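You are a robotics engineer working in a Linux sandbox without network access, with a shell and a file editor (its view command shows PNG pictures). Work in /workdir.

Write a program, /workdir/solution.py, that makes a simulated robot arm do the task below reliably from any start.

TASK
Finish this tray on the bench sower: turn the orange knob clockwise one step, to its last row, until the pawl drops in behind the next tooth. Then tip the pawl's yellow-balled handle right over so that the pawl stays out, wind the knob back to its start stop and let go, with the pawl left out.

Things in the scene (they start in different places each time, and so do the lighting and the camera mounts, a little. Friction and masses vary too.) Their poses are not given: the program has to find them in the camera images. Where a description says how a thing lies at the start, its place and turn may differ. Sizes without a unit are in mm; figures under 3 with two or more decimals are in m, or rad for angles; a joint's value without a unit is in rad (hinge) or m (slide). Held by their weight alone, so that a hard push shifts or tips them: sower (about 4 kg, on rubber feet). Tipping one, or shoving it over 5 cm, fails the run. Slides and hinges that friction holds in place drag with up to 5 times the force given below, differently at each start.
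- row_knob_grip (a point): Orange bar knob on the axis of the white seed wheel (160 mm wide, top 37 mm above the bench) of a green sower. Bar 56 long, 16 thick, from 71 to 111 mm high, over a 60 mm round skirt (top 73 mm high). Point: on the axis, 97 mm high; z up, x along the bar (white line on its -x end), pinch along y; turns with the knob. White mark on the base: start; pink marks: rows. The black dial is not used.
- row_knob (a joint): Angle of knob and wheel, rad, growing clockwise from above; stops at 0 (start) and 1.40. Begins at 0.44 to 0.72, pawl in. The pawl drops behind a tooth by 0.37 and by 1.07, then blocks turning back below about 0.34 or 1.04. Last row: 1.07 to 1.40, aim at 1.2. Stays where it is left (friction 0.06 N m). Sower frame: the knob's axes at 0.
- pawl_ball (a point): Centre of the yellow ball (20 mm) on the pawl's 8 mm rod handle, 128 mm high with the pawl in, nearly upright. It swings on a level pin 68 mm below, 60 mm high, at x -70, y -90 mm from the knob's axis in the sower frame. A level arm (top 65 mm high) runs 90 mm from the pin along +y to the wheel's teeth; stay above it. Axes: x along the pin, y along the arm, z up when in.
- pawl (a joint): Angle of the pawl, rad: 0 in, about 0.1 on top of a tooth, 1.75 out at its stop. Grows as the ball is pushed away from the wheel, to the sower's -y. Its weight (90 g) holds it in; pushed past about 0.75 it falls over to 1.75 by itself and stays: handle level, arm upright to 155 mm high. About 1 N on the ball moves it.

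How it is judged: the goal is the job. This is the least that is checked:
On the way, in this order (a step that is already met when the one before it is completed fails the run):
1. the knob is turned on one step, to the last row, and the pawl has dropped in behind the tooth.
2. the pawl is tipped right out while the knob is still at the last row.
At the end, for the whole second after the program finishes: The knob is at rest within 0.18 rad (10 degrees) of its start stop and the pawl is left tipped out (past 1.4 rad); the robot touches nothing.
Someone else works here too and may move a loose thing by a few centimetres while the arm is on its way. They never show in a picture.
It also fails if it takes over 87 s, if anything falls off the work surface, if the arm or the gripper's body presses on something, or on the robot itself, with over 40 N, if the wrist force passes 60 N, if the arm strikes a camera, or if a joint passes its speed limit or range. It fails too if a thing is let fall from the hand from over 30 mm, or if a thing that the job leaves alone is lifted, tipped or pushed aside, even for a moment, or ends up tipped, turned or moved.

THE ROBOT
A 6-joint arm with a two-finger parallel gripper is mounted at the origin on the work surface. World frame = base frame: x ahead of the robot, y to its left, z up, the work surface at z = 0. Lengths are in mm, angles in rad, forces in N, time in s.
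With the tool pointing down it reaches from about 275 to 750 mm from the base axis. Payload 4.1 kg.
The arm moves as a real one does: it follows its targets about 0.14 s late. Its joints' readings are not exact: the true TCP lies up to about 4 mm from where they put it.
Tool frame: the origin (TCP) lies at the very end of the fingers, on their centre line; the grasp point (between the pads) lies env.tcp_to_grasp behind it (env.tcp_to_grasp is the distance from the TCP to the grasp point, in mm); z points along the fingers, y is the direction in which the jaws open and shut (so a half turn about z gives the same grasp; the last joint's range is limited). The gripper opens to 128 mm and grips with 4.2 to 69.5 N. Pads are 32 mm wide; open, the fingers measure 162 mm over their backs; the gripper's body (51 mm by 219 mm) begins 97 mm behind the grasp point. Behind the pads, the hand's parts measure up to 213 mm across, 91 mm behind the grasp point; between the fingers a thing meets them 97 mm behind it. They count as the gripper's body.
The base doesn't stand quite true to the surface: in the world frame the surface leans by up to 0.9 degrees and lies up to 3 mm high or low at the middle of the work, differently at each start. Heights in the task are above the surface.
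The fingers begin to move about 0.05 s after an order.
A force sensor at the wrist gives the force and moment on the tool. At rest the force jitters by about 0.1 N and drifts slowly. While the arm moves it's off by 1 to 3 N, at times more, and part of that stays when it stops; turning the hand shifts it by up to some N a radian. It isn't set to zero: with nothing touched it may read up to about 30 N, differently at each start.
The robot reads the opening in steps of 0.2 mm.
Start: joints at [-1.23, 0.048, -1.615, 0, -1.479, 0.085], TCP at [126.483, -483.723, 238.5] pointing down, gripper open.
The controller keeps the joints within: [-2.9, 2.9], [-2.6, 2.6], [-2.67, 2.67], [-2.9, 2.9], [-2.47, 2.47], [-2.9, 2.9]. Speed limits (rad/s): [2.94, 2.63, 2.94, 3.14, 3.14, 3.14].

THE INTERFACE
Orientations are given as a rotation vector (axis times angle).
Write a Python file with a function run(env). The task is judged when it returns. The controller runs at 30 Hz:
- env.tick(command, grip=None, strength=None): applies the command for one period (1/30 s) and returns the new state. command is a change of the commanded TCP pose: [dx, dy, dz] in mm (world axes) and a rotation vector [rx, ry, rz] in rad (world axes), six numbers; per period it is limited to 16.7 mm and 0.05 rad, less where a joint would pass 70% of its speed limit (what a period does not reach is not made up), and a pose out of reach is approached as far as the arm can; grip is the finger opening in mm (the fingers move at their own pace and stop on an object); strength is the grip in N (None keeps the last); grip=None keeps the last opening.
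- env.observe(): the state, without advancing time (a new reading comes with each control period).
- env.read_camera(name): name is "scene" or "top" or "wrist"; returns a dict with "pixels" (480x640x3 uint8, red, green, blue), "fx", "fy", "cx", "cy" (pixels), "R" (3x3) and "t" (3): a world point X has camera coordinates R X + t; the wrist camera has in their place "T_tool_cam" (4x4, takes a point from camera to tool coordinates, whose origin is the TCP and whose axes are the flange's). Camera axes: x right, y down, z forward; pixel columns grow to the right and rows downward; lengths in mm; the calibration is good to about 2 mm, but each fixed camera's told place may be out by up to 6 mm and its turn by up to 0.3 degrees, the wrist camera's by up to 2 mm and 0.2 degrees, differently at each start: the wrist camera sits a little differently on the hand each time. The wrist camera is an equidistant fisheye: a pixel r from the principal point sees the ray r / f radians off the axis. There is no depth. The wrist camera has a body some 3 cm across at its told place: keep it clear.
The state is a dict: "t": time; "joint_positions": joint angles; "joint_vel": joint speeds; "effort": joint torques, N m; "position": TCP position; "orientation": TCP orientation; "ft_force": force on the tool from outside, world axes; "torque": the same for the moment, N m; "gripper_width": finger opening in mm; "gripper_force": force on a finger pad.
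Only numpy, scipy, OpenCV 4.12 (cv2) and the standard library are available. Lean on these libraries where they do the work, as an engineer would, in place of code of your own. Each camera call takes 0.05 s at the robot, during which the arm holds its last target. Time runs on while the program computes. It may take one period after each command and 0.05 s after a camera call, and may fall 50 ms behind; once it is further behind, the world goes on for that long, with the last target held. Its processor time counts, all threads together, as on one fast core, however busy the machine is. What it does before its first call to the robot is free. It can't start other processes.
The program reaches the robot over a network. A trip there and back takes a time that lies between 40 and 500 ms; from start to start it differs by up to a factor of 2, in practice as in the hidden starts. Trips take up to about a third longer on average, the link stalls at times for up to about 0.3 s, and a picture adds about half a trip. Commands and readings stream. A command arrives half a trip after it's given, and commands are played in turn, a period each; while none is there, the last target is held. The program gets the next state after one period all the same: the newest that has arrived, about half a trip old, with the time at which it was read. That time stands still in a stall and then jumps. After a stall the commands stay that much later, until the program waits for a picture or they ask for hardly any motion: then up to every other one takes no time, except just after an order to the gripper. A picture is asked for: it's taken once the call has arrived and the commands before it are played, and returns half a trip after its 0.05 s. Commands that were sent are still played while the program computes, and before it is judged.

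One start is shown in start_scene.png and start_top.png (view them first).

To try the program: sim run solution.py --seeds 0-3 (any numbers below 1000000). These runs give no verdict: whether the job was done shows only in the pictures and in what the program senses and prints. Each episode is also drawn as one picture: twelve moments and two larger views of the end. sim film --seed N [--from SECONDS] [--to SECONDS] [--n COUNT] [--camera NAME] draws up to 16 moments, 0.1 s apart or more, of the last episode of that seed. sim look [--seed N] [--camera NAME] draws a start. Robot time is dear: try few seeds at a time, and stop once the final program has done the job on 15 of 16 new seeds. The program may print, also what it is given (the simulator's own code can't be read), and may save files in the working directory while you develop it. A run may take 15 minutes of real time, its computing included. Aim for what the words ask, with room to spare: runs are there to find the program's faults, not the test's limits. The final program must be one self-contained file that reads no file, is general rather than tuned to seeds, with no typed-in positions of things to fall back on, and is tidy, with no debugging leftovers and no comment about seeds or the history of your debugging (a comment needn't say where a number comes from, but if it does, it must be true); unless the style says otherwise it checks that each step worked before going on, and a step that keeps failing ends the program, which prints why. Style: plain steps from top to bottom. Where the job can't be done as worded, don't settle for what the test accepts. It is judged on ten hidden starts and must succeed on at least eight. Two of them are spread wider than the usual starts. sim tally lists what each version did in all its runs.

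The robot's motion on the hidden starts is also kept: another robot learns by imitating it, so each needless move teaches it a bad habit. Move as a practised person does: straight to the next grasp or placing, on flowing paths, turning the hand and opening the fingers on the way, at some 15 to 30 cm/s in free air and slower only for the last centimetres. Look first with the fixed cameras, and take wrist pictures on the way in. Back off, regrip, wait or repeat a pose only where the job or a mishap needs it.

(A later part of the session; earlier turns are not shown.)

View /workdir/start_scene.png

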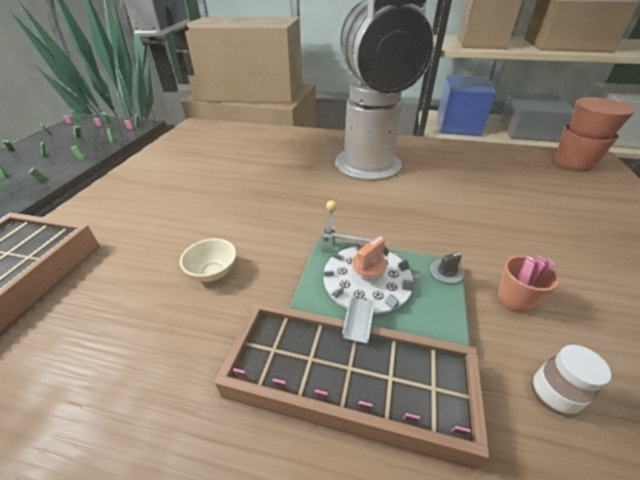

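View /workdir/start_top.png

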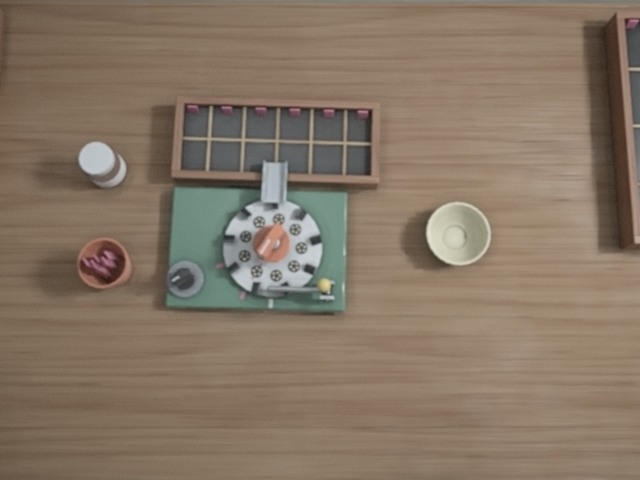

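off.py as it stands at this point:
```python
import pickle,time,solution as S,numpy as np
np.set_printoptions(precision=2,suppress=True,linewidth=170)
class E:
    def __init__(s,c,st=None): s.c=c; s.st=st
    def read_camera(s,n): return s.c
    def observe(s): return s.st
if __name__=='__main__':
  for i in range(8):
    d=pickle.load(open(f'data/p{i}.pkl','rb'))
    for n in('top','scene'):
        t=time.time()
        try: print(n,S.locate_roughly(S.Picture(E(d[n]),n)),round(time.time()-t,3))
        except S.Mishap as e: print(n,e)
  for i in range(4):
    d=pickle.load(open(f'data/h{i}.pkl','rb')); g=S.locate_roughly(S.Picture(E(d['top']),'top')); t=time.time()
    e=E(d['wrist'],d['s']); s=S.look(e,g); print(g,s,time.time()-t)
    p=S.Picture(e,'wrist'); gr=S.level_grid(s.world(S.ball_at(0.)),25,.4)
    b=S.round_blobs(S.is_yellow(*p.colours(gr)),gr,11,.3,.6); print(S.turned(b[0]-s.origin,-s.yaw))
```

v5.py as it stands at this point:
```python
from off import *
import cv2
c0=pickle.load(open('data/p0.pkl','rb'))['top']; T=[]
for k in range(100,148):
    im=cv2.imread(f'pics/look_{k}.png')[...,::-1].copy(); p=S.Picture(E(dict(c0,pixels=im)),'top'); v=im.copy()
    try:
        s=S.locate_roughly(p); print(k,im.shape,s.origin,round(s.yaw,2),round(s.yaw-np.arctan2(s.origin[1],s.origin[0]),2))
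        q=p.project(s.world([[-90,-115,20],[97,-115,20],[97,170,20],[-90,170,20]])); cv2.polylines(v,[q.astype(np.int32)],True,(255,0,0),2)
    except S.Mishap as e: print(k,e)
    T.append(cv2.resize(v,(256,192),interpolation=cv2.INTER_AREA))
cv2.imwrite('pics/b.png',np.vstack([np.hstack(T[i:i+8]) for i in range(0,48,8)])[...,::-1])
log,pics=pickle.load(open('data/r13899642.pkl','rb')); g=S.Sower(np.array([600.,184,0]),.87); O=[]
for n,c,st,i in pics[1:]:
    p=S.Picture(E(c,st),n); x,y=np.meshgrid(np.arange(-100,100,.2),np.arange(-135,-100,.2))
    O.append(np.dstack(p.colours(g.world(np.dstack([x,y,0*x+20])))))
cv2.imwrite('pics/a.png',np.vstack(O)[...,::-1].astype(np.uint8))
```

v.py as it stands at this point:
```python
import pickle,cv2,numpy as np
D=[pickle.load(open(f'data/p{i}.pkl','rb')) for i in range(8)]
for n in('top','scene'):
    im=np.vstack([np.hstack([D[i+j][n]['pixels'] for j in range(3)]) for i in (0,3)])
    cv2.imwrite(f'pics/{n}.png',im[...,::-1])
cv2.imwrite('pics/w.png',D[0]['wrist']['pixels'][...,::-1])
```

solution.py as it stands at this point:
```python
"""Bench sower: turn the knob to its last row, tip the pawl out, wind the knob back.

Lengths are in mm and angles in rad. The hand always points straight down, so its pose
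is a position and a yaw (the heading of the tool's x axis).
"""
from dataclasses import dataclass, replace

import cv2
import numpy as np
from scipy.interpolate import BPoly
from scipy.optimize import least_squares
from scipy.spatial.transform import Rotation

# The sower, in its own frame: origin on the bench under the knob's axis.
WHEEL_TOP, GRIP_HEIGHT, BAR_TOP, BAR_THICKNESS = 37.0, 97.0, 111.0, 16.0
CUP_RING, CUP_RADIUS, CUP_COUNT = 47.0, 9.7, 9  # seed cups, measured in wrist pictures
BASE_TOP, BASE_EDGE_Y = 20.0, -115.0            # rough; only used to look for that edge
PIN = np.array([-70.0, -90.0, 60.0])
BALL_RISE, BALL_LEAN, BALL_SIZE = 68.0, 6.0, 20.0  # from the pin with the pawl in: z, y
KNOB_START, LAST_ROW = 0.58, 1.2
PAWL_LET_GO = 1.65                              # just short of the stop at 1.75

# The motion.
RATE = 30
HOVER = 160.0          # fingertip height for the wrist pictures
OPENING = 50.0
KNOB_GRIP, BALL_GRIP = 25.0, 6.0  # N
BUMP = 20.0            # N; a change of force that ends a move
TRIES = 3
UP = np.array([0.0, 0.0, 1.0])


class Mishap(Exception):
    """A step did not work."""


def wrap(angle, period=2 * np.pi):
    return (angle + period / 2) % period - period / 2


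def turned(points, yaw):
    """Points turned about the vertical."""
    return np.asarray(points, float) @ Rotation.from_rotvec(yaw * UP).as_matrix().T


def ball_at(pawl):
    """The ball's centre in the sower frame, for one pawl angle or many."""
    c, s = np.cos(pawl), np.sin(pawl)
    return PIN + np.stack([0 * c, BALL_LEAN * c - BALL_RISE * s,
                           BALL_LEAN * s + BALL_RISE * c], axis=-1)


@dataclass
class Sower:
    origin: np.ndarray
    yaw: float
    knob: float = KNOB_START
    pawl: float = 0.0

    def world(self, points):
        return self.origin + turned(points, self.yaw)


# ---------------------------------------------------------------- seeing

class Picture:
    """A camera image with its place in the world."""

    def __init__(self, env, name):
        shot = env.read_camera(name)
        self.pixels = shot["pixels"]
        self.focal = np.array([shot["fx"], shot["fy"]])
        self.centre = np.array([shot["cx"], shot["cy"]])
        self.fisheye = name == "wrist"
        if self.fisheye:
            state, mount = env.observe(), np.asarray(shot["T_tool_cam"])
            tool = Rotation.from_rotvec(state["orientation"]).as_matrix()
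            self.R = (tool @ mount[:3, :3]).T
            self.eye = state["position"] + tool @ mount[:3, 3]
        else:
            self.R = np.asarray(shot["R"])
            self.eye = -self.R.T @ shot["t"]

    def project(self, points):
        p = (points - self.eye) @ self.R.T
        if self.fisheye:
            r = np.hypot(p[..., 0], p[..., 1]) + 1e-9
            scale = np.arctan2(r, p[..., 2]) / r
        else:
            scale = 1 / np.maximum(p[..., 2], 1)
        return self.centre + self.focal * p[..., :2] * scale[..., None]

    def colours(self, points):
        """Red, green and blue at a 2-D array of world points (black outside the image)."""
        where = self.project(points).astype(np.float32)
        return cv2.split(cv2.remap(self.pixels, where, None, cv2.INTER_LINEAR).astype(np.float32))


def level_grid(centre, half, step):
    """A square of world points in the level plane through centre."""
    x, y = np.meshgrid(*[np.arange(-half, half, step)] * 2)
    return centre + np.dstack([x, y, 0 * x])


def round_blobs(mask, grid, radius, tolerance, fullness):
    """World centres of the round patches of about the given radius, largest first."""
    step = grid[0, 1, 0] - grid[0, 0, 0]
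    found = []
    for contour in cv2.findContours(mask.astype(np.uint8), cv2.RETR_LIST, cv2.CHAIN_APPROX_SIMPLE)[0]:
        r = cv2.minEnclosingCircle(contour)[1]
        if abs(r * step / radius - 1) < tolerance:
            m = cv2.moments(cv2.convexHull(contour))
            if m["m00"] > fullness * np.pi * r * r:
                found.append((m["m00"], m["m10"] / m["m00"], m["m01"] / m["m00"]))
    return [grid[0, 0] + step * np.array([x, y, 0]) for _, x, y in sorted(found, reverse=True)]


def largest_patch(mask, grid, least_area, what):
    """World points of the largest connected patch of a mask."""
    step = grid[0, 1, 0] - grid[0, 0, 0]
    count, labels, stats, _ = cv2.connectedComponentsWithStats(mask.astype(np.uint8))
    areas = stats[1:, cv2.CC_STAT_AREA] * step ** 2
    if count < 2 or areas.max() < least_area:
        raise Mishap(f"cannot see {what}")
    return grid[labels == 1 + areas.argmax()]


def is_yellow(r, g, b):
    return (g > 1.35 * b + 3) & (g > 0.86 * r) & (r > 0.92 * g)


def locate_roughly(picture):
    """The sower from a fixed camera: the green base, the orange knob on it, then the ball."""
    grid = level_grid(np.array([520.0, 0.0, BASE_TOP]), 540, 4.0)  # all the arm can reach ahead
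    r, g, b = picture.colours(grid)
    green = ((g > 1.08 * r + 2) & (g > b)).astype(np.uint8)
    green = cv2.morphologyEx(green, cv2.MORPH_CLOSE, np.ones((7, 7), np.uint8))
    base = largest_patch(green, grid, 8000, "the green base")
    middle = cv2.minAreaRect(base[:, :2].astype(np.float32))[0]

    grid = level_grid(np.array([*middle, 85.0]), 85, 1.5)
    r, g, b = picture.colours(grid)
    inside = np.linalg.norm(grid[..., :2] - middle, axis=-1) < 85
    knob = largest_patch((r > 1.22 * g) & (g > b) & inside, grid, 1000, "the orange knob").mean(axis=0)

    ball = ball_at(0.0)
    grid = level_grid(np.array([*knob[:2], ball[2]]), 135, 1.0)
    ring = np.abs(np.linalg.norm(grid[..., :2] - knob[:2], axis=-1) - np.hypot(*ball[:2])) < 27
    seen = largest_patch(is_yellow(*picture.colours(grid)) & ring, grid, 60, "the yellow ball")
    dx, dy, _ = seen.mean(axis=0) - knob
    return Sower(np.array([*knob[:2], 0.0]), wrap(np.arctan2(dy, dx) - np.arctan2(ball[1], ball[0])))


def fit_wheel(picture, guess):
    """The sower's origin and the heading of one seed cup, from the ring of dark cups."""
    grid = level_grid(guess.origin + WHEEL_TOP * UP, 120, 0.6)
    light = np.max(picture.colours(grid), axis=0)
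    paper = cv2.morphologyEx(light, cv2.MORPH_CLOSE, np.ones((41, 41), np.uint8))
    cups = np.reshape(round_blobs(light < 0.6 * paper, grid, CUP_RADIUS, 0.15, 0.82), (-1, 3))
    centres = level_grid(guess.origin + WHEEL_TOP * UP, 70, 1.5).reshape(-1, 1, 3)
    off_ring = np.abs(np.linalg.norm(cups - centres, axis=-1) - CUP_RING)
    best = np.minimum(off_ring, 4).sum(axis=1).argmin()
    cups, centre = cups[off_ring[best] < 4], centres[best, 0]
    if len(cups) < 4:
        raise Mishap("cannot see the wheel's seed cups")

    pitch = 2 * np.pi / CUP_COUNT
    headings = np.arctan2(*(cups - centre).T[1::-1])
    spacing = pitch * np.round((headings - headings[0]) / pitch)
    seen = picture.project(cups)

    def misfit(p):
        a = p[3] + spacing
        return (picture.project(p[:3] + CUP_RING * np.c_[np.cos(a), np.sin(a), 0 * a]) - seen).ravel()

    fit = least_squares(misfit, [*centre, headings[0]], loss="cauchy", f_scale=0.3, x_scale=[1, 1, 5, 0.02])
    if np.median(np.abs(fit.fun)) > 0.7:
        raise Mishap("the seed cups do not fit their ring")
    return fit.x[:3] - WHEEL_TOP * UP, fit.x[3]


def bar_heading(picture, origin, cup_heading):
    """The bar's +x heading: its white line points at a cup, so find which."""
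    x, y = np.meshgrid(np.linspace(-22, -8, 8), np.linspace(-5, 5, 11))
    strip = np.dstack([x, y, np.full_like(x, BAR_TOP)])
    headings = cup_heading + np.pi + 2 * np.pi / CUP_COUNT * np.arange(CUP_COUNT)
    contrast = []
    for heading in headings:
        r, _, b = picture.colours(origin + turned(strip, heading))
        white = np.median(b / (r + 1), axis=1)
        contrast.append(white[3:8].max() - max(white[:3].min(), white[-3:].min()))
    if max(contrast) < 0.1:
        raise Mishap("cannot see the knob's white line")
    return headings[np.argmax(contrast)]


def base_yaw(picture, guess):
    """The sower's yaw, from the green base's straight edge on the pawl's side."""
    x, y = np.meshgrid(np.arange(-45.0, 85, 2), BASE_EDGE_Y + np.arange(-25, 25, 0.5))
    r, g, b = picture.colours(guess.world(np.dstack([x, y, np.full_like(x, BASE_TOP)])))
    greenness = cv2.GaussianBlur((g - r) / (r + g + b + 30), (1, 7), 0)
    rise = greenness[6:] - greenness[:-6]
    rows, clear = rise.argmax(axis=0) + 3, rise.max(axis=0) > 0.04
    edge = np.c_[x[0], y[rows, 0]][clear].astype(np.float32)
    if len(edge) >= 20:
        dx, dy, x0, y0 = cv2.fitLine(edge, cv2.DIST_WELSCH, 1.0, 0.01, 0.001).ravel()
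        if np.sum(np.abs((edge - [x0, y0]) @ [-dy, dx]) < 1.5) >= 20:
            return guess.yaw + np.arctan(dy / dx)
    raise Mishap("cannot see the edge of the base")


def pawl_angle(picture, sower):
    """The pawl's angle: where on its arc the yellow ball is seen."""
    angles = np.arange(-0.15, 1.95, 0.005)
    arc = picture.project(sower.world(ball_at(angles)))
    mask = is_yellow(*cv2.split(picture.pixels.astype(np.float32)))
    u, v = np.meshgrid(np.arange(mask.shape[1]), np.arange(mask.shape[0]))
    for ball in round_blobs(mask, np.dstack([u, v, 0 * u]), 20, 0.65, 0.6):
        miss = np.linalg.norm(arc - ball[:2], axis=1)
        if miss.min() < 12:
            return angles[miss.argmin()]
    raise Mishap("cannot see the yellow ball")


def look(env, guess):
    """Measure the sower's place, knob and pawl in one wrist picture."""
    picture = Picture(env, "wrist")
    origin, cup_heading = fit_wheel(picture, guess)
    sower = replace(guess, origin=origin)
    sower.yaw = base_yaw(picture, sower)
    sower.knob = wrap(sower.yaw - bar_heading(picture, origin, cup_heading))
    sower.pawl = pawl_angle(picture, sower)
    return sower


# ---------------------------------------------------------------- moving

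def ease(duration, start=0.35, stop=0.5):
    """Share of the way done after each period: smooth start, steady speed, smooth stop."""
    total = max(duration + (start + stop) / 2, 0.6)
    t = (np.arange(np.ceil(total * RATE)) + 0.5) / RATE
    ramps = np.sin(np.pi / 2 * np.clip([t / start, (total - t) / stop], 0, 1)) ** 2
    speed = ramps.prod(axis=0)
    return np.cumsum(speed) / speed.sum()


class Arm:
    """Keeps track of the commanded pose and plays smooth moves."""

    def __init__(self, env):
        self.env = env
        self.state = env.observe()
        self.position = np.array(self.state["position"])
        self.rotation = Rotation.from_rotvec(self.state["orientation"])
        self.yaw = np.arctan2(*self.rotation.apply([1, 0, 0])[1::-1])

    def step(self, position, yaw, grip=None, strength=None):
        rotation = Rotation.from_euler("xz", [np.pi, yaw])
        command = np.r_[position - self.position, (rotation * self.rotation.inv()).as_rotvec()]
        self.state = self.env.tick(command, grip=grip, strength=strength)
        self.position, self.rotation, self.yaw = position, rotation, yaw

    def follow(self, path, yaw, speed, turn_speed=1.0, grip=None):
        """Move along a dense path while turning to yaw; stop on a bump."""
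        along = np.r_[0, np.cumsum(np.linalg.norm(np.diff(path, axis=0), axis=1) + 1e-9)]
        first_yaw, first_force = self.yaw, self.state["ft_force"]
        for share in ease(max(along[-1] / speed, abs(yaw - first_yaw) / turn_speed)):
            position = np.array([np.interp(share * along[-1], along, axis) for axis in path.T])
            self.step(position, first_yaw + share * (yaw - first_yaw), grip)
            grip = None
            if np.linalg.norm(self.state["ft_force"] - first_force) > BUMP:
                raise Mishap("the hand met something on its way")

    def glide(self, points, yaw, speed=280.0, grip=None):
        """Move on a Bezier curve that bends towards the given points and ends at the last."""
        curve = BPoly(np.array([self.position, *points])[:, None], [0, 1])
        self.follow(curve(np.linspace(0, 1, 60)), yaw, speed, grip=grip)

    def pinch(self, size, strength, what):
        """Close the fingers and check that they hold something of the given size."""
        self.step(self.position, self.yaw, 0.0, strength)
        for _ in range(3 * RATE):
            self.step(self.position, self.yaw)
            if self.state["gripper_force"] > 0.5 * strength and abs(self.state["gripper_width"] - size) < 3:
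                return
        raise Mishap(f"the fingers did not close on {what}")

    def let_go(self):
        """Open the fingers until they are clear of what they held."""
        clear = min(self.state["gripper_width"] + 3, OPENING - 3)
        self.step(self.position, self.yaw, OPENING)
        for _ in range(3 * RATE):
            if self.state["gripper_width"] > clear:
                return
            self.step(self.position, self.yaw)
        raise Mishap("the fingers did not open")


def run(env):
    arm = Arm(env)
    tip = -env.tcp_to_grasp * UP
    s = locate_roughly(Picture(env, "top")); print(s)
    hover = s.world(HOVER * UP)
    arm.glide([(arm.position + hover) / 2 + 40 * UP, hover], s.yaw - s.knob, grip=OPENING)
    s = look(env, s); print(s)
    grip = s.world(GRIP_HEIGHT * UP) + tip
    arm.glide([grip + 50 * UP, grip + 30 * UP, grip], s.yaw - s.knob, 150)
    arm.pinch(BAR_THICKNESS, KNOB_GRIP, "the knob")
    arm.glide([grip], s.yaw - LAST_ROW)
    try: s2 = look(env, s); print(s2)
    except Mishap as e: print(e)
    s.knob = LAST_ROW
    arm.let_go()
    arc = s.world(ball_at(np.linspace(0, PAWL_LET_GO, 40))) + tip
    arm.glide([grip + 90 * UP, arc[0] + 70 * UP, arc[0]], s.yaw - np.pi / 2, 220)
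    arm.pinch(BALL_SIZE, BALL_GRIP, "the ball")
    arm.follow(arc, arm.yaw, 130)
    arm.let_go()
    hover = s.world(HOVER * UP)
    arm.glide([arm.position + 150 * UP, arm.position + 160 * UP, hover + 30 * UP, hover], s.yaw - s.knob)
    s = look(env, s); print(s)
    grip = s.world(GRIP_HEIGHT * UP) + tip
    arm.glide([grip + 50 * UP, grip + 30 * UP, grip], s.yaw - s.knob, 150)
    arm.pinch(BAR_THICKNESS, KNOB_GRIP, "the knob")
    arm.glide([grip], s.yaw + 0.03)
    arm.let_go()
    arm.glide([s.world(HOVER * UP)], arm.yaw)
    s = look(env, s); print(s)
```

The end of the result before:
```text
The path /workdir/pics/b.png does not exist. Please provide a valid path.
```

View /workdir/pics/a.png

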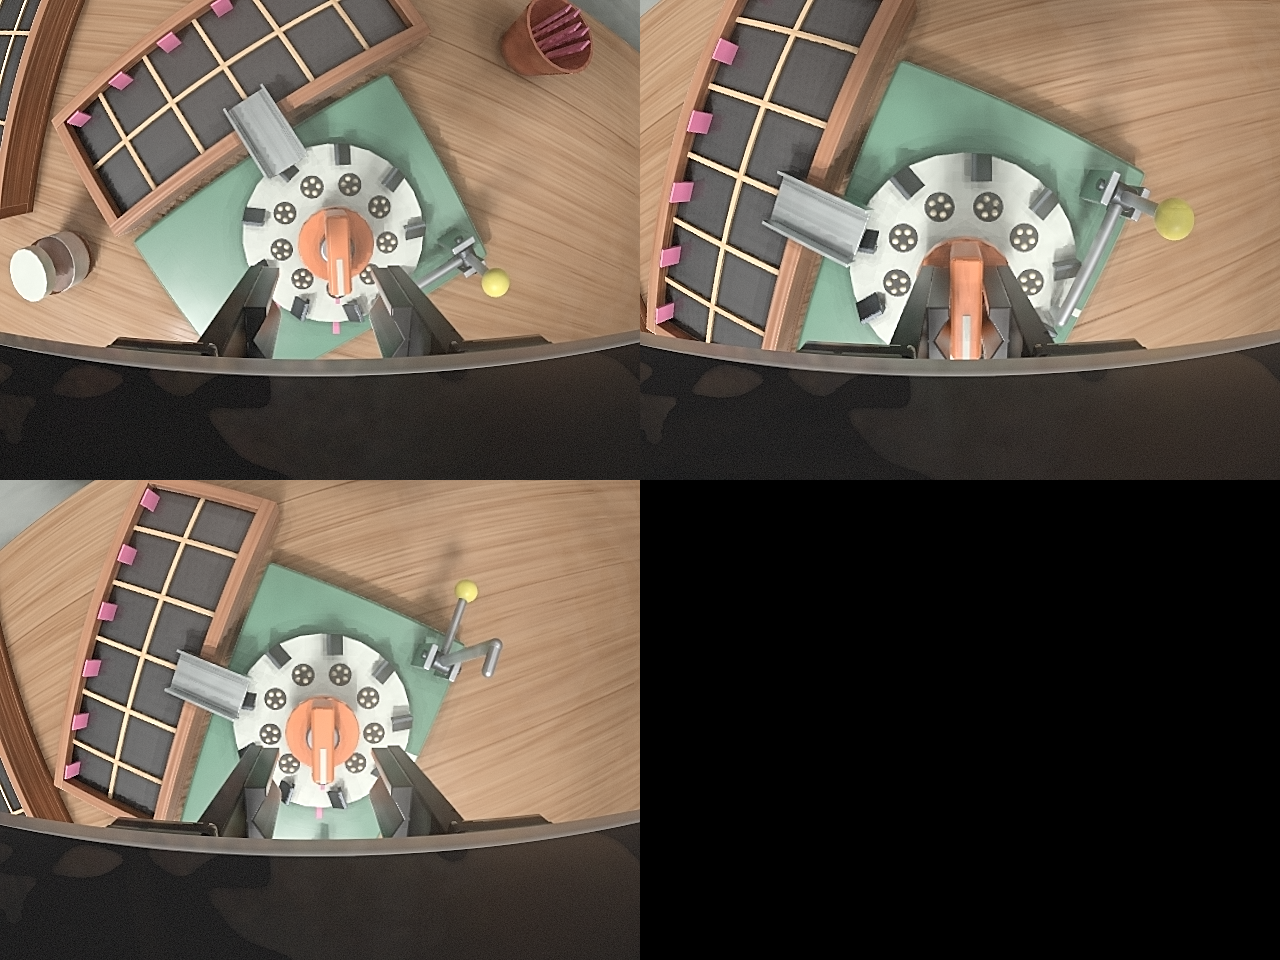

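```bash
cd /workdir; ls -v pics | tr '\n' ' '; sed -i "s#^for k in range(100,148):#import glob\nfor k in sorted(int(f[10:-4]) for f in glob.glob('pics/look_*.png'))[-48:]:#" v5.py; python3 v5.py
```

View /workdir/pics/b.png

View /workdir/pics/a.png

```text
a.png film_12_0.png film_12_1.png film_12_2.png film_12_3.png film_14_0.png film_14_1.png look_1.png look_2.png look_3.png look_4.png look_5.png look_6.png look_7.png look_8.png look_9.png look_10.png look_11.png look_12.png look_13.png look_14.png look_15.png look_16.png look_17.png look_18.png look_19.png look_20.png look_21.png look_22.png look_23.png look_24.png look_25.png look_26.png look_27.png look_28.png look_29.png look_30.png look_31.png look_32.png look_33.png look_34.png look_35.png look_36.png look_37.png look_38.png look_39.png look_40.png look_41.png look_42.png look_43.png look_44.png look_45.png look_46.png look_47.png look_48.png look_49.png look_50.png look_51.png look_52.png look_53.png look_54.png scene.png top.png w.png 7 (480, 640, 3) [596.21  28.16   0.  ] -0.66 -0.71
8 (480, 640, 3) [ 616.33 -130.22    0.  ] -0.34 -0.14
9 (480, 640, 3) [587.27 -78.45   0.  ] -0.1 0.03
10 (480, 640, 3) [679.33 -56.19   0.  ] -0.03 0.05
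11 (480, 640, 3) [569.69 110.69   0.  ] -0.58 -0.77
12 (480, 640, 3) [639.36 136.94   0.  ] -0.06 -0.27
13 (480, 640, 3) [572.41 -88.05   0.  ] -0.46 -0.31
14 (480, 640, 3) [519.36 -38.72   0.  ] 0.14 0.22
15 (480, 640, 3) [512.72 104.54   0.  ] -0.12 -0.32
16 (480, 640, 3) [497.1   82.88   0.  ] 0.26 0.09
17 (480, 640, 3) [586.05   3.35   0.  ] 0.06 0.05
18 (480, 640, 3) [555.32  25.37   0.  ] 0.29 0.24
19 (480, 640, 3) [576.72  58.45   0.  ] -0.26 -0.36
20 (480, 640, 3) [484.37   7.19   0.  ] 0.4 0.39
21 (480, 640, 3) [ 604.15 -137.4     0.  ] -0.25 -0.03
22 (480, 640, 3) [609.52 109.92   0.  ] 0.15 -0.03
23 (480, 640, 3) [503.16 157.54   0.  ] 0.13 -0.17
24 (480, 640, 3) [515.86 -43.05   0.  ] 0.19 0.27
25 (480, 640, 3) [665.5  -5.8   0. ] -0.31 -0.3
26 (480, 640, 3) [535.36  82.8    0.  ] -0.61 -0.76
27 (480, 640, 3) [536.91 -75.34   0.  ] -0.09 0.05
28 (480, 640, 3) [539.38  32.73   0.  ] 0.24 0.17
29 (480, 640, 3) [589.47  27.02   0.  ] -0.25 -0.29
30 (480, 640, 3) [603.9  -37.98   0.  ] -0.43 -0.37
31 (480, 640, 3) [552.06  24.52   0.  ] -0.07 -0.11
32 (480, 640, 3) [ 536.07 -107.19    0.  ] -0.44 -0.24
33 (480, 640, 3) [526.72  74.12   0.  ] 0.27 0.13
34 (480, 640, 3) [566.54  38.12   0.  ] 0.16 0.09
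35 (480, 640, 3) [571.58 -96.74   0.  ] -0.2 -0.03
36 (480, 640, 3) [590.71  24.29   0.  ] 0.21 0.17
37 (480, 640, 3) [552.51 -61.22   0.  ] 0.22 0.33
38 (480, 640, 3) [516.32  15.81   0.  ] -0.11 -0.14
39 (480, 640, 3) [497.04  91.64   0.  ] 0.66 0.48
40 (480, 640, 3) [546.47 -57.05   0.  ] -0.05 0.05
41 (480, 640, 3) [521.22  14.11   0.  ] -0.0 -0.03
42 cannot see the orange knob
43 (480, 640, 3) [523.28  -7.41   0.  ] -0.19 -0.17
44 (480, 640, 3) [570.63  29.82   0.  ] -0.21 -0.26
45 (480, 640, 3) [509.15 136.84   0.  ] 0.83 0.57
46 (480, 640, 3) [539.08 104.73   0.  ] -0.17 -0.36
47 (480, 640, 3) [610.5  131.71   0.  ] -0.37 -0.58
48 (480, 640, 3) [502.87  81.58   0.  ] 0.09 -0.07
49 (480, 640, 3) [ 648.77 -190.28    0.  ] 0.46 0.74
50 (480, 640, 3) [659.46  50.49   0.  ] -0.35 -0.43
51 (480, 640, 3) [ 601.88 -136.22    0.  ] -0.55 -0.32
52 (480, 640, 3) [ 615.33 -149.36    0.  ] -0.08 0.16
53 (480, 640, 3) [ 599.69 -124.84    0.  ] 0.18 0.39
54 (480, 640, 3) [575.5 -69.3   0. ] 0.17 0.29
```

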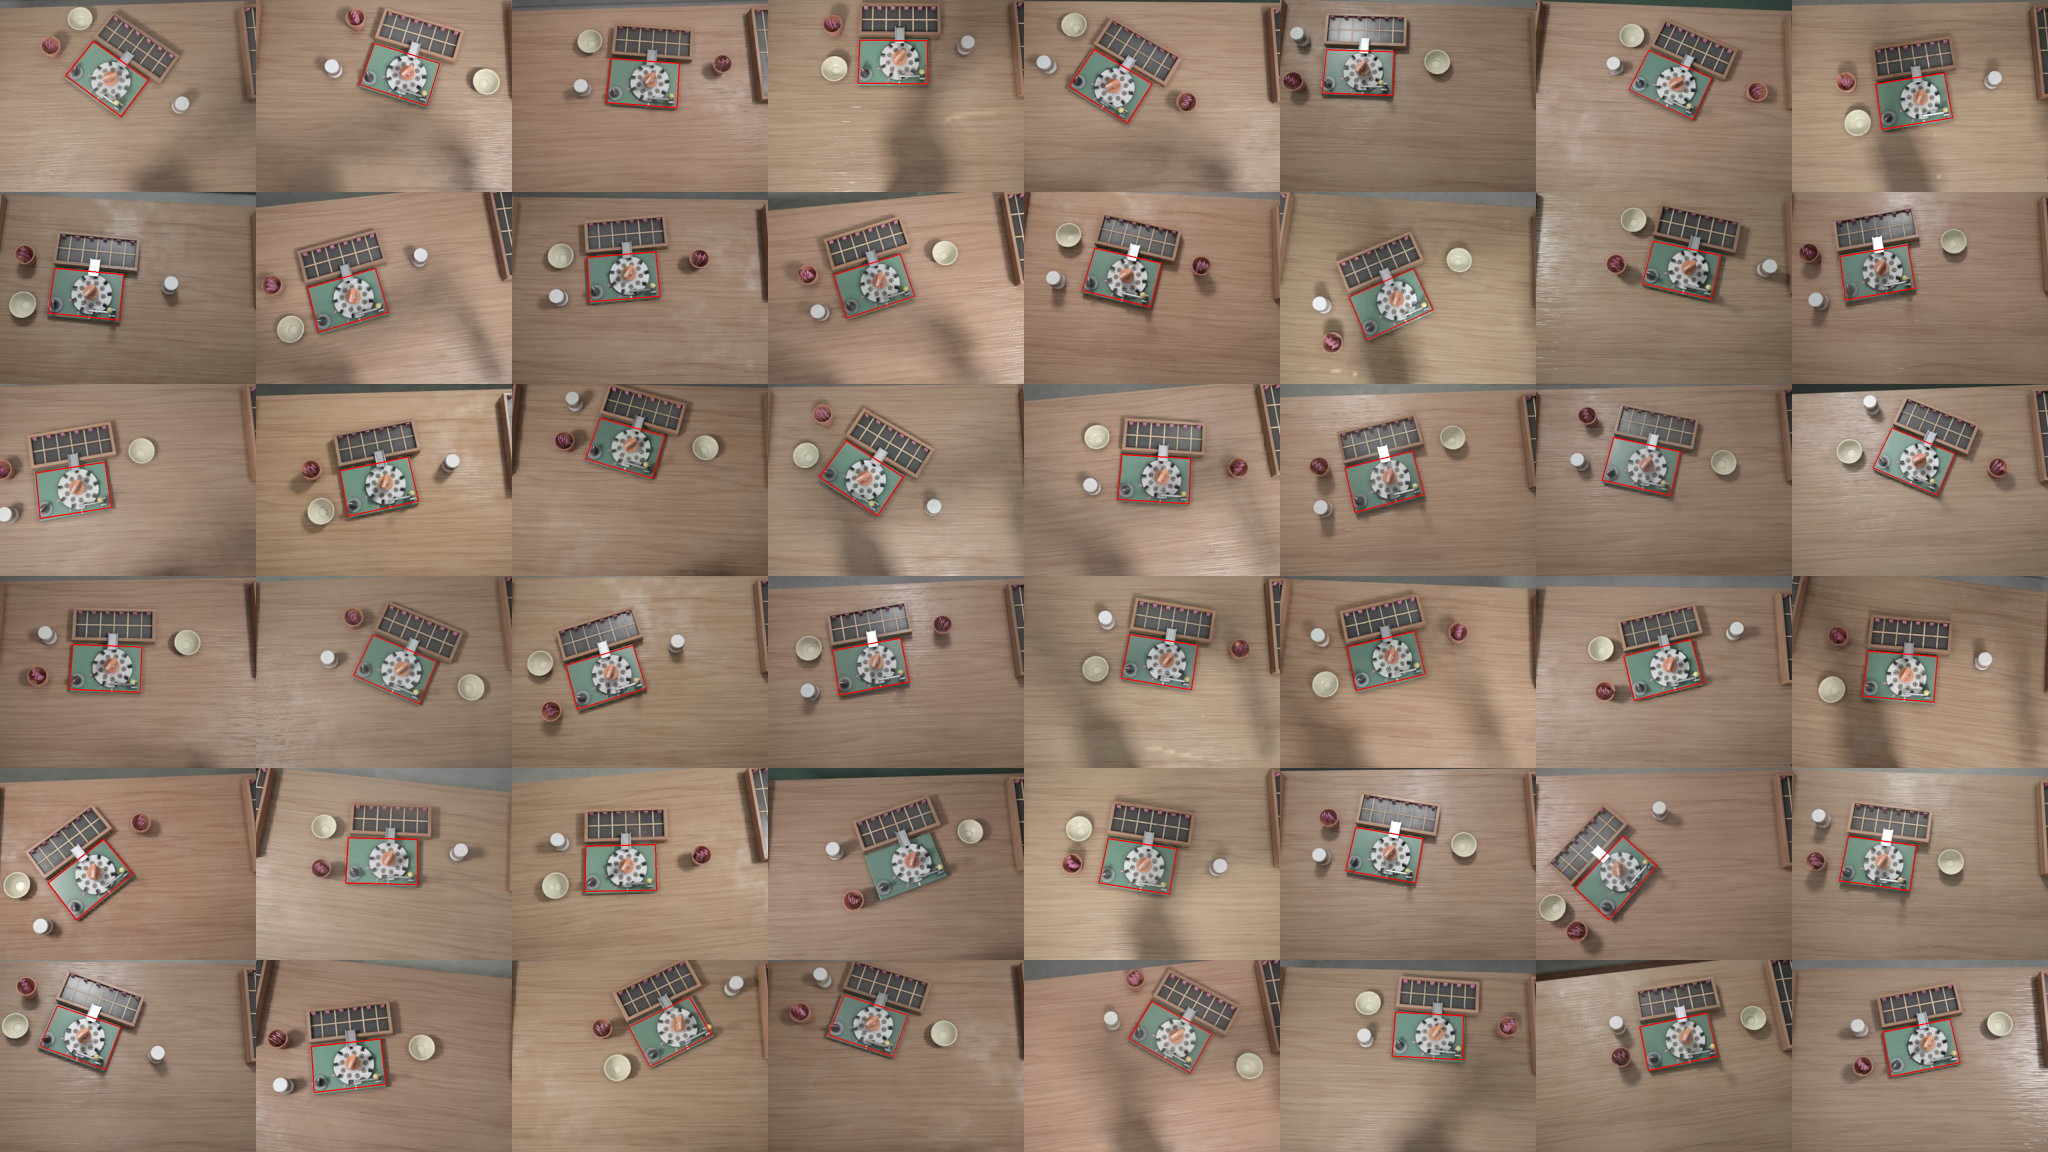

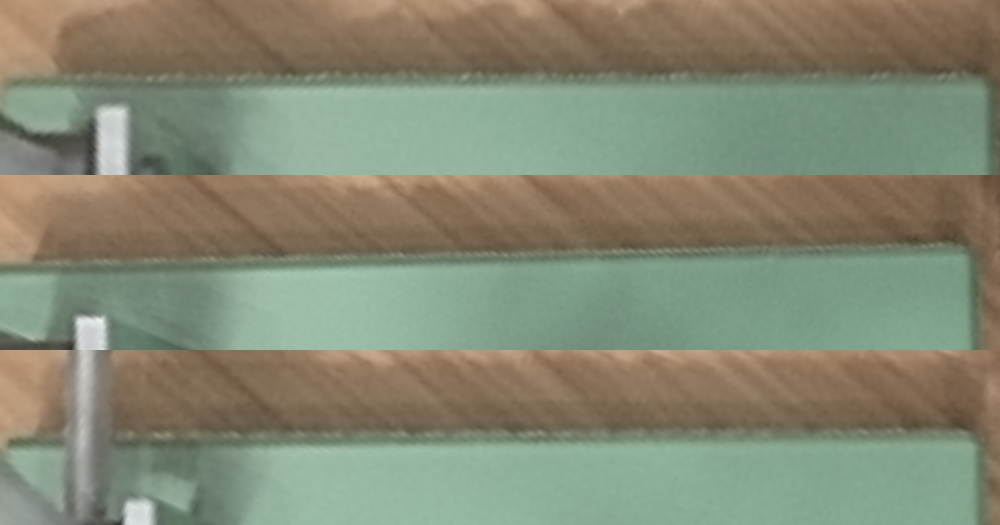

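```bash
cd /workdir; cat > edit.py <<'E'
s=open('solution.py').read()
def between(a,b,new):
    global s
    i=s.index(a); j=s.index(b,i) if b else len(s); s=s[:i]+new+s[j:]
def sub(a,b):
    global s
    assert s.count(a)==1,a; s=s.replace(a,b)
sub("import Rotation\n","import Rotation\nfrom scipy.stats import siegelslopes\n")
between("# The sower, in its own","class Mishap",'''# The sower, in its own frame: origin on the bench under the knob's axis.
WHEEL_TOP, BAR_TOP, BAR_THICKNESS = 37.0, 111.0, 16.0
GRIP_HEIGHT = 101.0                    # keeps the fingertips above the hub under the bar
CUP_RING, CUP_RADIUS, CUP_COUNT = 47.0, 9.7, 9  # the wheel's seed cups, measured in pictures
BASE_TOP, BASE_EDGE_Y = 20.0, -115.0   # rough: only used to look for the base and that edge
PIN = np.array([-70.0, -90.0, 60.0])
BALL_RISE, BALL_LEAN = 68.0, 6.0       # z and y from the pin to the ball, with the pawl in
BALL_SIZE = 20.0
KNOB_MID_START, LAST_ROW = 0.58, 1.2
PAST_STOP = 0.02                       # the hand turns this much further, to seat the knob
PAWL_LET_GO = 1.68                     # just short of its stop at 1.75

# The motion.
RATE = 30
HOVER = 160.0                          # fingertip height for wrist pictures
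CLEAR = 185.0                          # fingertip height that clears the upright pawl arm
OPENING = 50.0
KNOB_GRIP, BALL_GRIP = 25.0, 5.0       # N
BUMP = 25.0                            # N on the hand that ends a move
TRIES = 3
UP = np.array([0.0, 0.0, 1.0])


''')
sub("knob: float = KNOB_START\n    pawl: float = 0.0\n","knob: float = KNOB_MID_START\n    pawl: float = 0.0  # nan when the ball is hidden\n")
between("def largest_patch","def is_yellow",'''def patches(mask, grid, least_area):
    """World points of each connected patch of a mask, largest first."""
    step = grid[0, 1, 0] - grid[0, 0, 0]
    _, labels, stats, _ = cv2.connectedComponentsWithStats(mask.astype(np.uint8))
    areas = stats[1:, cv2.CC_STAT_AREA] * step ** 2
    return [grid[labels == 1 + i] for i in np.argsort(-areas) if areas[i] >= least_area]


''')
between("def locate_roughly","def fit_wheel",'''def locate_roughly(picture):
    """The sower in a fixed camera: a green base with an orange knob and a yellow ball by it."""
    grid = level_grid(np.array([400.0, 0.0, BASE_TOP]), 700, 4.0)  # the bench ahead of the arm
    r, g, b = picture.colours(grid)
    green = ((g > 1.08 * r + 2) & (g > b)).astype(np.uint8)
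    green = cv2.morphologyEx(green, cv2.MORPH_CLOSE, np.ones((7, 7), np.uint8))
    ball_x, ball_y, ball_z = ball_at(0.0)
    for base in patches(green, grid, 8000):
        middle = cv2.minAreaRect(base[:, :2].astype(np.float32))[0]
        near = level_grid(np.array([*middle, 85.0]), 85, 1.5)
        r, g, b = picture.colours(near)
        inside = np.linalg.norm(near[..., :2] - middle, axis=-1) < 85
        for knob in patches((r > 1.22 * g) & (g > b) & inside, near, 1000):
            axis = knob.mean(axis=0)[:2]
            around = level_grid(np.array([*axis, ball_z]), 135, 1.0)
            reach = np.linalg.norm(around[..., :2] - axis, axis=-1)
            ring = np.abs(reach - np.hypot(ball_x, ball_y)) < 27
            for ball in patches(is_yellow(*picture.colours(around)) & ring, around, 60):
                dx, dy = ball.mean(axis=0)[:2] - axis
                return Sower(np.array([*axis, 0.0]), wrap(np.arctan2(dy, dx) - np.arctan2(ball_y, ball_x)))
    return None


''')
between("def base_yaw","# ---------------------------------------------------------------- moving",'''def base_yaw(picture, guess):
    """The sower's yaw, from the green base's straight edge on the pawl's side."""
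    x, y = np.meshgrid(np.arange(-45.0, 85, 2), BASE_EDGE_Y + np.arange(-25, 25, 0.25))
    r, g, b = picture.colours(guess.world(np.dstack([x, y, np.full_like(x, BASE_TOP)])))
    greenness = cv2.GaussianBlur((g - r) / (r + g + b + 30), (1, 21), 0)
    rise = greenness[12:] - greenness[:-12]
    clear = rise.max(axis=0) > 0.035
    x, y = x[0, clear], y[rise.argmax(axis=0) + 6, 0][clear]
    if len(x) >= 20:
        on_edge = np.abs(y - np.polyval(tuple(siegelslopes(y, x)), x)) < 1.5
        if on_edge.sum() >= 20:
            return guess.yaw + np.arctan(np.polyfit(x[on_edge], y[on_edge], 1)[0])
    raise Mishap("cannot see the edge of the base")


def pawl_angle(picture, sower):
    """The pawl's angle: where on its arc the yellow ball is seen (nan if it is not)."""
    angles = np.arange(-0.15, 1.95, 0.005)
    arc = picture.project(sower.world(ball_at(angles)))
    mask = is_yellow(*cv2.split(picture.pixels.astype(np.float32)))
    u, v = np.meshgrid(np.arange(mask.shape[1]), np.arange(mask.shape[0]))
    for ball in round_blobs(mask, np.dstack([u, v, 0 * u]), 20, 0.7, 0.6):  # in pixels
        miss = np.linalg.norm(arc - ball[:2], axis=1)
        if miss.min() < 12:
            return angles[miss.argmin()]
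    return np.nan


def look(arm, sower):
    """Bring the sower's place, knob and pawl up to date from one wrist picture."""
    arm.settle()
    picture = Picture(arm.env, "wrist")
    sower.origin, cup_heading = fit_wheel(picture, sower)
    sower.yaw = base_yaw(picture, sower)
    sower.knob = wrap(sower.yaw - bar_heading(picture, sower.origin, cup_heading))
    sower.pawl = pawl_angle(picture, sower)


''')
sub("import dataclass, replace","import dataclass")
sub('''def wrap(angle, period=2 * np.pi):
    return (angle + period / 2) % period - period / 2''','''def wrap(angle):
    return (angle + np.pi) % (2 * np.pi) - np.pi''')
between("class Arm:",None,'''class Arm:
    """Keeps track of the commanded pose and plays smooth moves."""

    def __init__(self, env):
        self.env = env
        self.state = env.observe()
        self.free_force = np.array(self.state["ft_force"])
        self.position = np.array(self.state["position"])
        self.rotation = Rotation.from_rotvec(self.state["orientation"])
        self.yaw = np.arctan2(*self.rotation.apply([1, 0, 0])[1::-1])

    def step(self, position, yaw, grip=None, strength=None):
        rotation = Rotation.from_euler("xz", [np.pi, yaw])
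        command = np.r_[position - self.position, (rotation * self.rotation.inv()).as_rotvec()]
        self.state = self.env.tick(command, grip=grip, strength=strength)
        self.position, self.rotation, self.yaw = position, rotation, yaw

    def settle(self, periods=5):
        """Let the arm, which runs late, reach its target."""
        for _ in range(periods):
            self.step(self.position, self.yaw)

    def follow(self, path, yaw, speed, guarded=True):
        """Move along a dense path while turning to yaw, at 1 rad/s at most; stop on a bump."""
        along = np.r_[0, np.cumsum(np.linalg.norm(np.diff(path, axis=0), axis=1) + 1e-9)]
        first_yaw = self.yaw
        for share in ease(max(along[-1] / speed, abs(yaw - first_yaw))):
            position = np.array([np.interp(share * along[-1], along, axis) for axis in path.T])
            self.step(position, first_yaw + share * (yaw - first_yaw))
            if guarded and np.linalg.norm(self.state["ft_force"] - self.free_force) > BUMP:
                raise Mishap("the hand met something on its way")

    def glide(self, points, yaw, speed=280.0, guarded=True):
        """Move on a Bezier curve that bends towards the given points and ends at the last."""
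        curve = BPoly(np.array([self.position, *points])[:, None], [0, 1])
        self.follow(curve(np.linspace(0, 1, 60)), yaw, speed, guarded)

    def turn(self, yaw):
        self.glide([self.position], yaw)

    def pinch(self, size, strength, what):
        """Close the fingers and check that they hold something of the given size."""
        self.step(self.position, self.yaw, 0.0, strength)
        for _ in range(2 * RATE):
            self.step(self.position, self.yaw)
            if self.state["gripper_force"] > 0.5 * strength and abs(self.state["gripper_width"] - size) < 4:
                return
        raise Mishap(f"the fingers did not close on {what}")

    def open(self):
        """Open the fingers; they are off a thing before the next move gets under way."""
        self.step(self.position, self.yaw, OPENING)
        self.settle(2)


# ---------------------------------------------------------------- the job

def find_sower(env):
    for camera in ("top", "scene", "top"):
        sower = locate_roughly(Picture(env, camera))
        if sower is not None:
            return sower
    raise Mishap("the fixed cameras do not show the sower")


def look_from_above(arm, sower, via=()):
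    """Go over the knob, jaws across the bar, and look; if the view is poor, from higher up."""
    for attempt in range(TRIES):
        arm.glide([*via, sower.world((HOVER + 30 * attempt) * UP)], sower.yaw - sower.knob)
        try:
            return look(arm, sower)
        except Mishap as why:
            print(f"Poor view: {why}.")
            via = ()
    raise Mishap("the wrist camera does not show the sower")


def grasp_knob(arm, sower):
    grasp = sower.world((GRIP_HEIGHT - arm.env.tcp_to_grasp) * UP)
    arm.glide([grasp + 55 * UP, grasp + 35 * UP, grasp], sower.yaw - sower.knob, 150)
    arm.pinch(BAR_THICKNESS, KNOB_GRIP, "the knob")


def turn_to_last_row(arm, sower):
    grasp_knob(arm, sower)
    arm.turn(sower.yaw - LAST_ROW)
    look(arm, sower)


def tip_pawl_out(arm, sower):
    """Pinch the ball along the pin's direction, so that it swivels, and carry it over."""
    arc = sower.world(ball_at(np.linspace(0, PAWL_LET_GO, 40)) - arm.env.tcp_to_grasp * UP)
    arm.open()
    arm.glide([sower.world((HOVER + 10) * UP), arc[0] + 70 * UP, arc[0]], sower.yaw - np.pi / 2, 220)
    arm.pinch(BALL_SIZE, BALL_GRIP, "the ball")
    arm.follow(arc, arm.yaw, 130)
    arm.settle(2)
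    arm.open()
    above = np.array([*arm.position[:2], sower.origin[2] + CLEAR + 15])
    look_from_above(arm, sower, via=[above, above, sower.world(CLEAR * UP)])


def wind_back(arm, sower):
    grasp_knob(arm, sower)
    arm.turn(sower.yaw + PAST_STOP)
    arm.settle(3)
    arm.open()
    sower.knob = -PAST_STOP
    look_from_above(arm, sower)


def insist(step, is_done, arm, sower):
    """Do a step and check it; after a mishap rise clear, look again and repeat."""
    name = step.__name__.replace("_", " ")
    for _ in range(TRIES):
        try:
            step(arm, sower)
            if is_done(sower):
                return
            print(f"Not done ({name}): knob at {sower.knob:.2f}, pawl at {sower.pawl:.2f}.")
        except Mishap as why:
            print(f"Mishap ({name}): {why}.")
        arm.open()
        arm.glide([[*arm.position[:2], sower.origin[2] + CLEAR]], arm.yaw, guarded=False)
        look_from_above(arm, sower)
        if is_done(sower):
            return
    raise Mishap(f"could not {name} in {TRIES} tries")


def run(env):
    arm = Arm(env)
    try:
        sower = find_sower(env)
        arm.open()
        look_from_above(arm, sower, via=[(arm.position + sower.world(HOVER * UP)) / 2 + 40 * UP])
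        insist(turn_to_last_row, lambda s: s.knob > 1.12 and s.pawl < 0.06, arm, sower)
        insist(tip_pawl_out, lambda s: s.pawl > 1.5, arm, sower)
        # In the last picture the hand may hide the ball; if it shows, it must be out.
        insist(wind_back, lambda s: abs(s.knob) < 0.07 and not s.pawl < 1.5, arm, sower)
        print("Done: the knob is at its start stop and the pawl is out.")
    except Mishap as why:
        print(f"Stopped: {why}.")
''')
open('solution.py','w').write(s)
t=open('tail.py').read()
i=t.index('def look'); j=t.index('def run(')
t=t[:i]+'''def look(arm,s):
    o,y=s.origin.copy(),s.yaw; _look(arm,s); print('   t=%.1f'%arm.env.observe()['t'],np.round(s.origin,1).tolist(),'moved',np.round(s.origin-o,1).tolist(),'yaw %.3f (%+.3f) knob %.3f pawl %.3f'%(s.yaw,s.yaw-y,s.knob,s.pawl))
'''+t[j:]
open('tail.py','w').write(t)
E
python3 edit.py; cat > v6.py <<'E'
from off import *
import cv2,glob
c0=pickle.load(open('data/p0.pkl','rb'))['top']
print([k for k in range(7,55) if S.locate_roughly(S.Picture(E(dict(c0,pixels=cv2.imread(f'pics/look_{k}.png')[...,::-1].copy())),'top')) is None])
for i in range(8):
    d=pickle.load(open(f'data/p{i}.pkl','rb')); print([S.locate_roughly(S.Picture(E(d[n]),n)) for n in('top','scene')])
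E
python3 v6.py | sed 's/np.float64//g;s/, knob=0.58, pawl=0.0//g'; cat solution.py tail.py > dev.py; sim run dev.py --seeds 1-4
```

```text
[]
[Sower(origin=array([506.29,  -6.52,   0.  ]), yaw=(-0.16227239147309058)), Sower(origin=array([502.37,  10.1 ,   0.  ]), yaw=(-0.08724322930958062))]
[Sower(origin=array([591.81, 192.37,   0.  ]), yaw=(0.8835157464588912)), Sower(origin=array([612.97, 176.74,   0.  ]), yaw=(0.7963850417244434))]
[Sower(origin=array([647.8 , -23.43,   0.  ]), yaw=(0.07345665020930392)), Sower(origin=array([656.99, -21.82,   0.  ]), yaw=(0.0016891164000605308))]
[Sower(origin=array([581.23,  37.48,   0.  ]), yaw=(0.08120598250989408)), Sower(origin=array([583.53,  35.89,   0.  ]), yaw=(0.015712131310914756))]
[Sower(origin=array([608.9 ,   7.25,   0.  ]), yaw=(-0.2992545172776997)), Sower(origin=array([623.55,  26.83,   0.  ]), yaw=(-0.243404642525197))]
[Sower(origin=array([549.45, 166.59,   0.  ]), yaw=(-0.35800708881725374)), Sower(origin=array([531.6 ,  41.15,   0.  ]), yaw=(-1.6523576329345637))]
[Sower(origin=array([496.68, -85.78,   0.  ]), yaw=(-0.2135872487903807)), None]
[Sower(origin=array([594.48,  43.36,   0.  ]), yaw=(0.1241635259443874)), Sower(origin=array([601.58, -79.86,   0.  ]), yaw=(-1.3191908148403435))]
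seed 1: ran (18.02 s)
  peaks (forces smoothed over 0.04 s; joint_speed as a share of its limit): {'wrist_N': 9.66, 'joint_speed': 0.32}
  printed:
       t=4.2 [599.6, 182.8, 1.7] moved [7.8, -9.5, 1.7] yaw 0.864 (-0.020) knob 0.498 pawl 0.000
       t=7.1 [598.9, 182.8, 0.2] moved [-0.7, -0.0, -1.5] yaw 0.861 (-0.003) knob 1.190 pawl 0.005
       t=12.3 [599.4, 182.6, 0.7] moved [0.5, -0.3, 0.5] yaw 0.862 (+0.001) knob 1.192 pawl 1.765
       t=16.6 [597.1, 182.0, -0.7] moved [-2.3, -0.5, -1.4] yaw 0.867 (+0.005) knob 0.001 pawl 1.760
    Done: the knob is at its start stop and the pawl is out.
    data/r14143958.pkl
seed 2: ran (17.92 s, 0.1 s of it while the program computed)
  peaks (forces smoothed over 0.04 s; joint_speed as a share of its limit): {'wrist_N': 10.99, 'joint_speed': 0.32}
  printed:
       t=3.8 [575.0, 34.8, 2.4] moved [-6.2, -2.7, 2.4] yaw 0.080 (-0.001) knob 0.627 pawl -0.010
       t=6.8 [573.8, 35.7, 1.3] moved [-1.3, 0.9, -1.2] yaw 0.078 (-0.002) knob 1.194 pawl 0.000
       t=12.0 [574.5, 35.5, 1.9] moved [0.7, -0.1, 0.6] yaw 0.082 (+0.004) knob 1.199 pawl 1.770
       t=16.5 [574.4, 33.8, 0.7] moved [-0.1, -1.7, -1.2] yaw 0.082 (+0.000) knob -0.004 pawl 1.765
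    Done: the knob is at its start stop and the pawl is out.
    data/r14145068.pkl
seed 3: ran (17.64 s, 0.12 s of it while the program computed)
  peaks (forces smoothed over 0.04 s; joint_speed as a share of its limit): {'wrist_N': 10.39, 'joint_speed': 0.32}
  printed:
       t=3.8 [650.2, -22.6, 3.2] moved [2.4, 0.8, 3.2] yaw 0.069 (-0.004) knob 0.610 pawl 0.015
       t=6.6 [648.8, -22.1, 2.1] moved [-1.4, 0.5, -1.1] yaw 0.068 (-0.001) knob 1.192 pawl 0.000
       t=11.8 [649.0, -22.3, 0.9] moved [0.2, -0.2, -1.2] yaw 0.073 (+0.004) knob 1.191 pawl 1.740
       t=16.2 [647.9, -22.2, -0.2] moved [-1.1, 0.1, -1.1] yaw 0.071 (-0.002) knob -0.010 pawl 1.755
    Done: the knob is at its start stop and the pawl is out.
    data/r14144152.pkl
seed 4: ran (18.62 s, 0.11 s of it while the program computed)
  peaks (forces smoothed over 0.04 s; joint_speed as a share of its limit): {'wrist_N': 11.76, 'joint_speed': 0.32}
  printed:
       t=4.0 [616.7, 6.1, 3.5] moved [7.8, -1.1, 3.5] yaw -0.289 (+0.010) knob 0.699 pawl -0.005
       t=7.0 [615.0, 6.7, 1.6] moved [-1.7, 0.6, -1.8] yaw -0.290 (-0.001) knob 1.194 pawl -0.010
       t=12.5 [617.0, 6.6, 4.8] moved [2.0, -0.1, 3.2] yaw -0.289 (+0.000) knob 1.191 pawl 1.710
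       t=17.1 [615.4, 6.1, 0.9] moved [-1.6, -0.4, -4.0] yaw -0.286 (+0.004) knob 0.001 pawl 1.725
    Done: the knob is at its start stop and the pawl is out.
    data/r14145221.pkl
seed 1 drawn, picture: /workdir/pics/film_18_1.png
seed 2 drawn, picture: /workdir/pics/film_18_2.png
seed 3 drawn, picture: /workdir/pics/film_18_3.png
seed 4 drawn, picture: /workdir/pics/film_18_4.png
4 run
```

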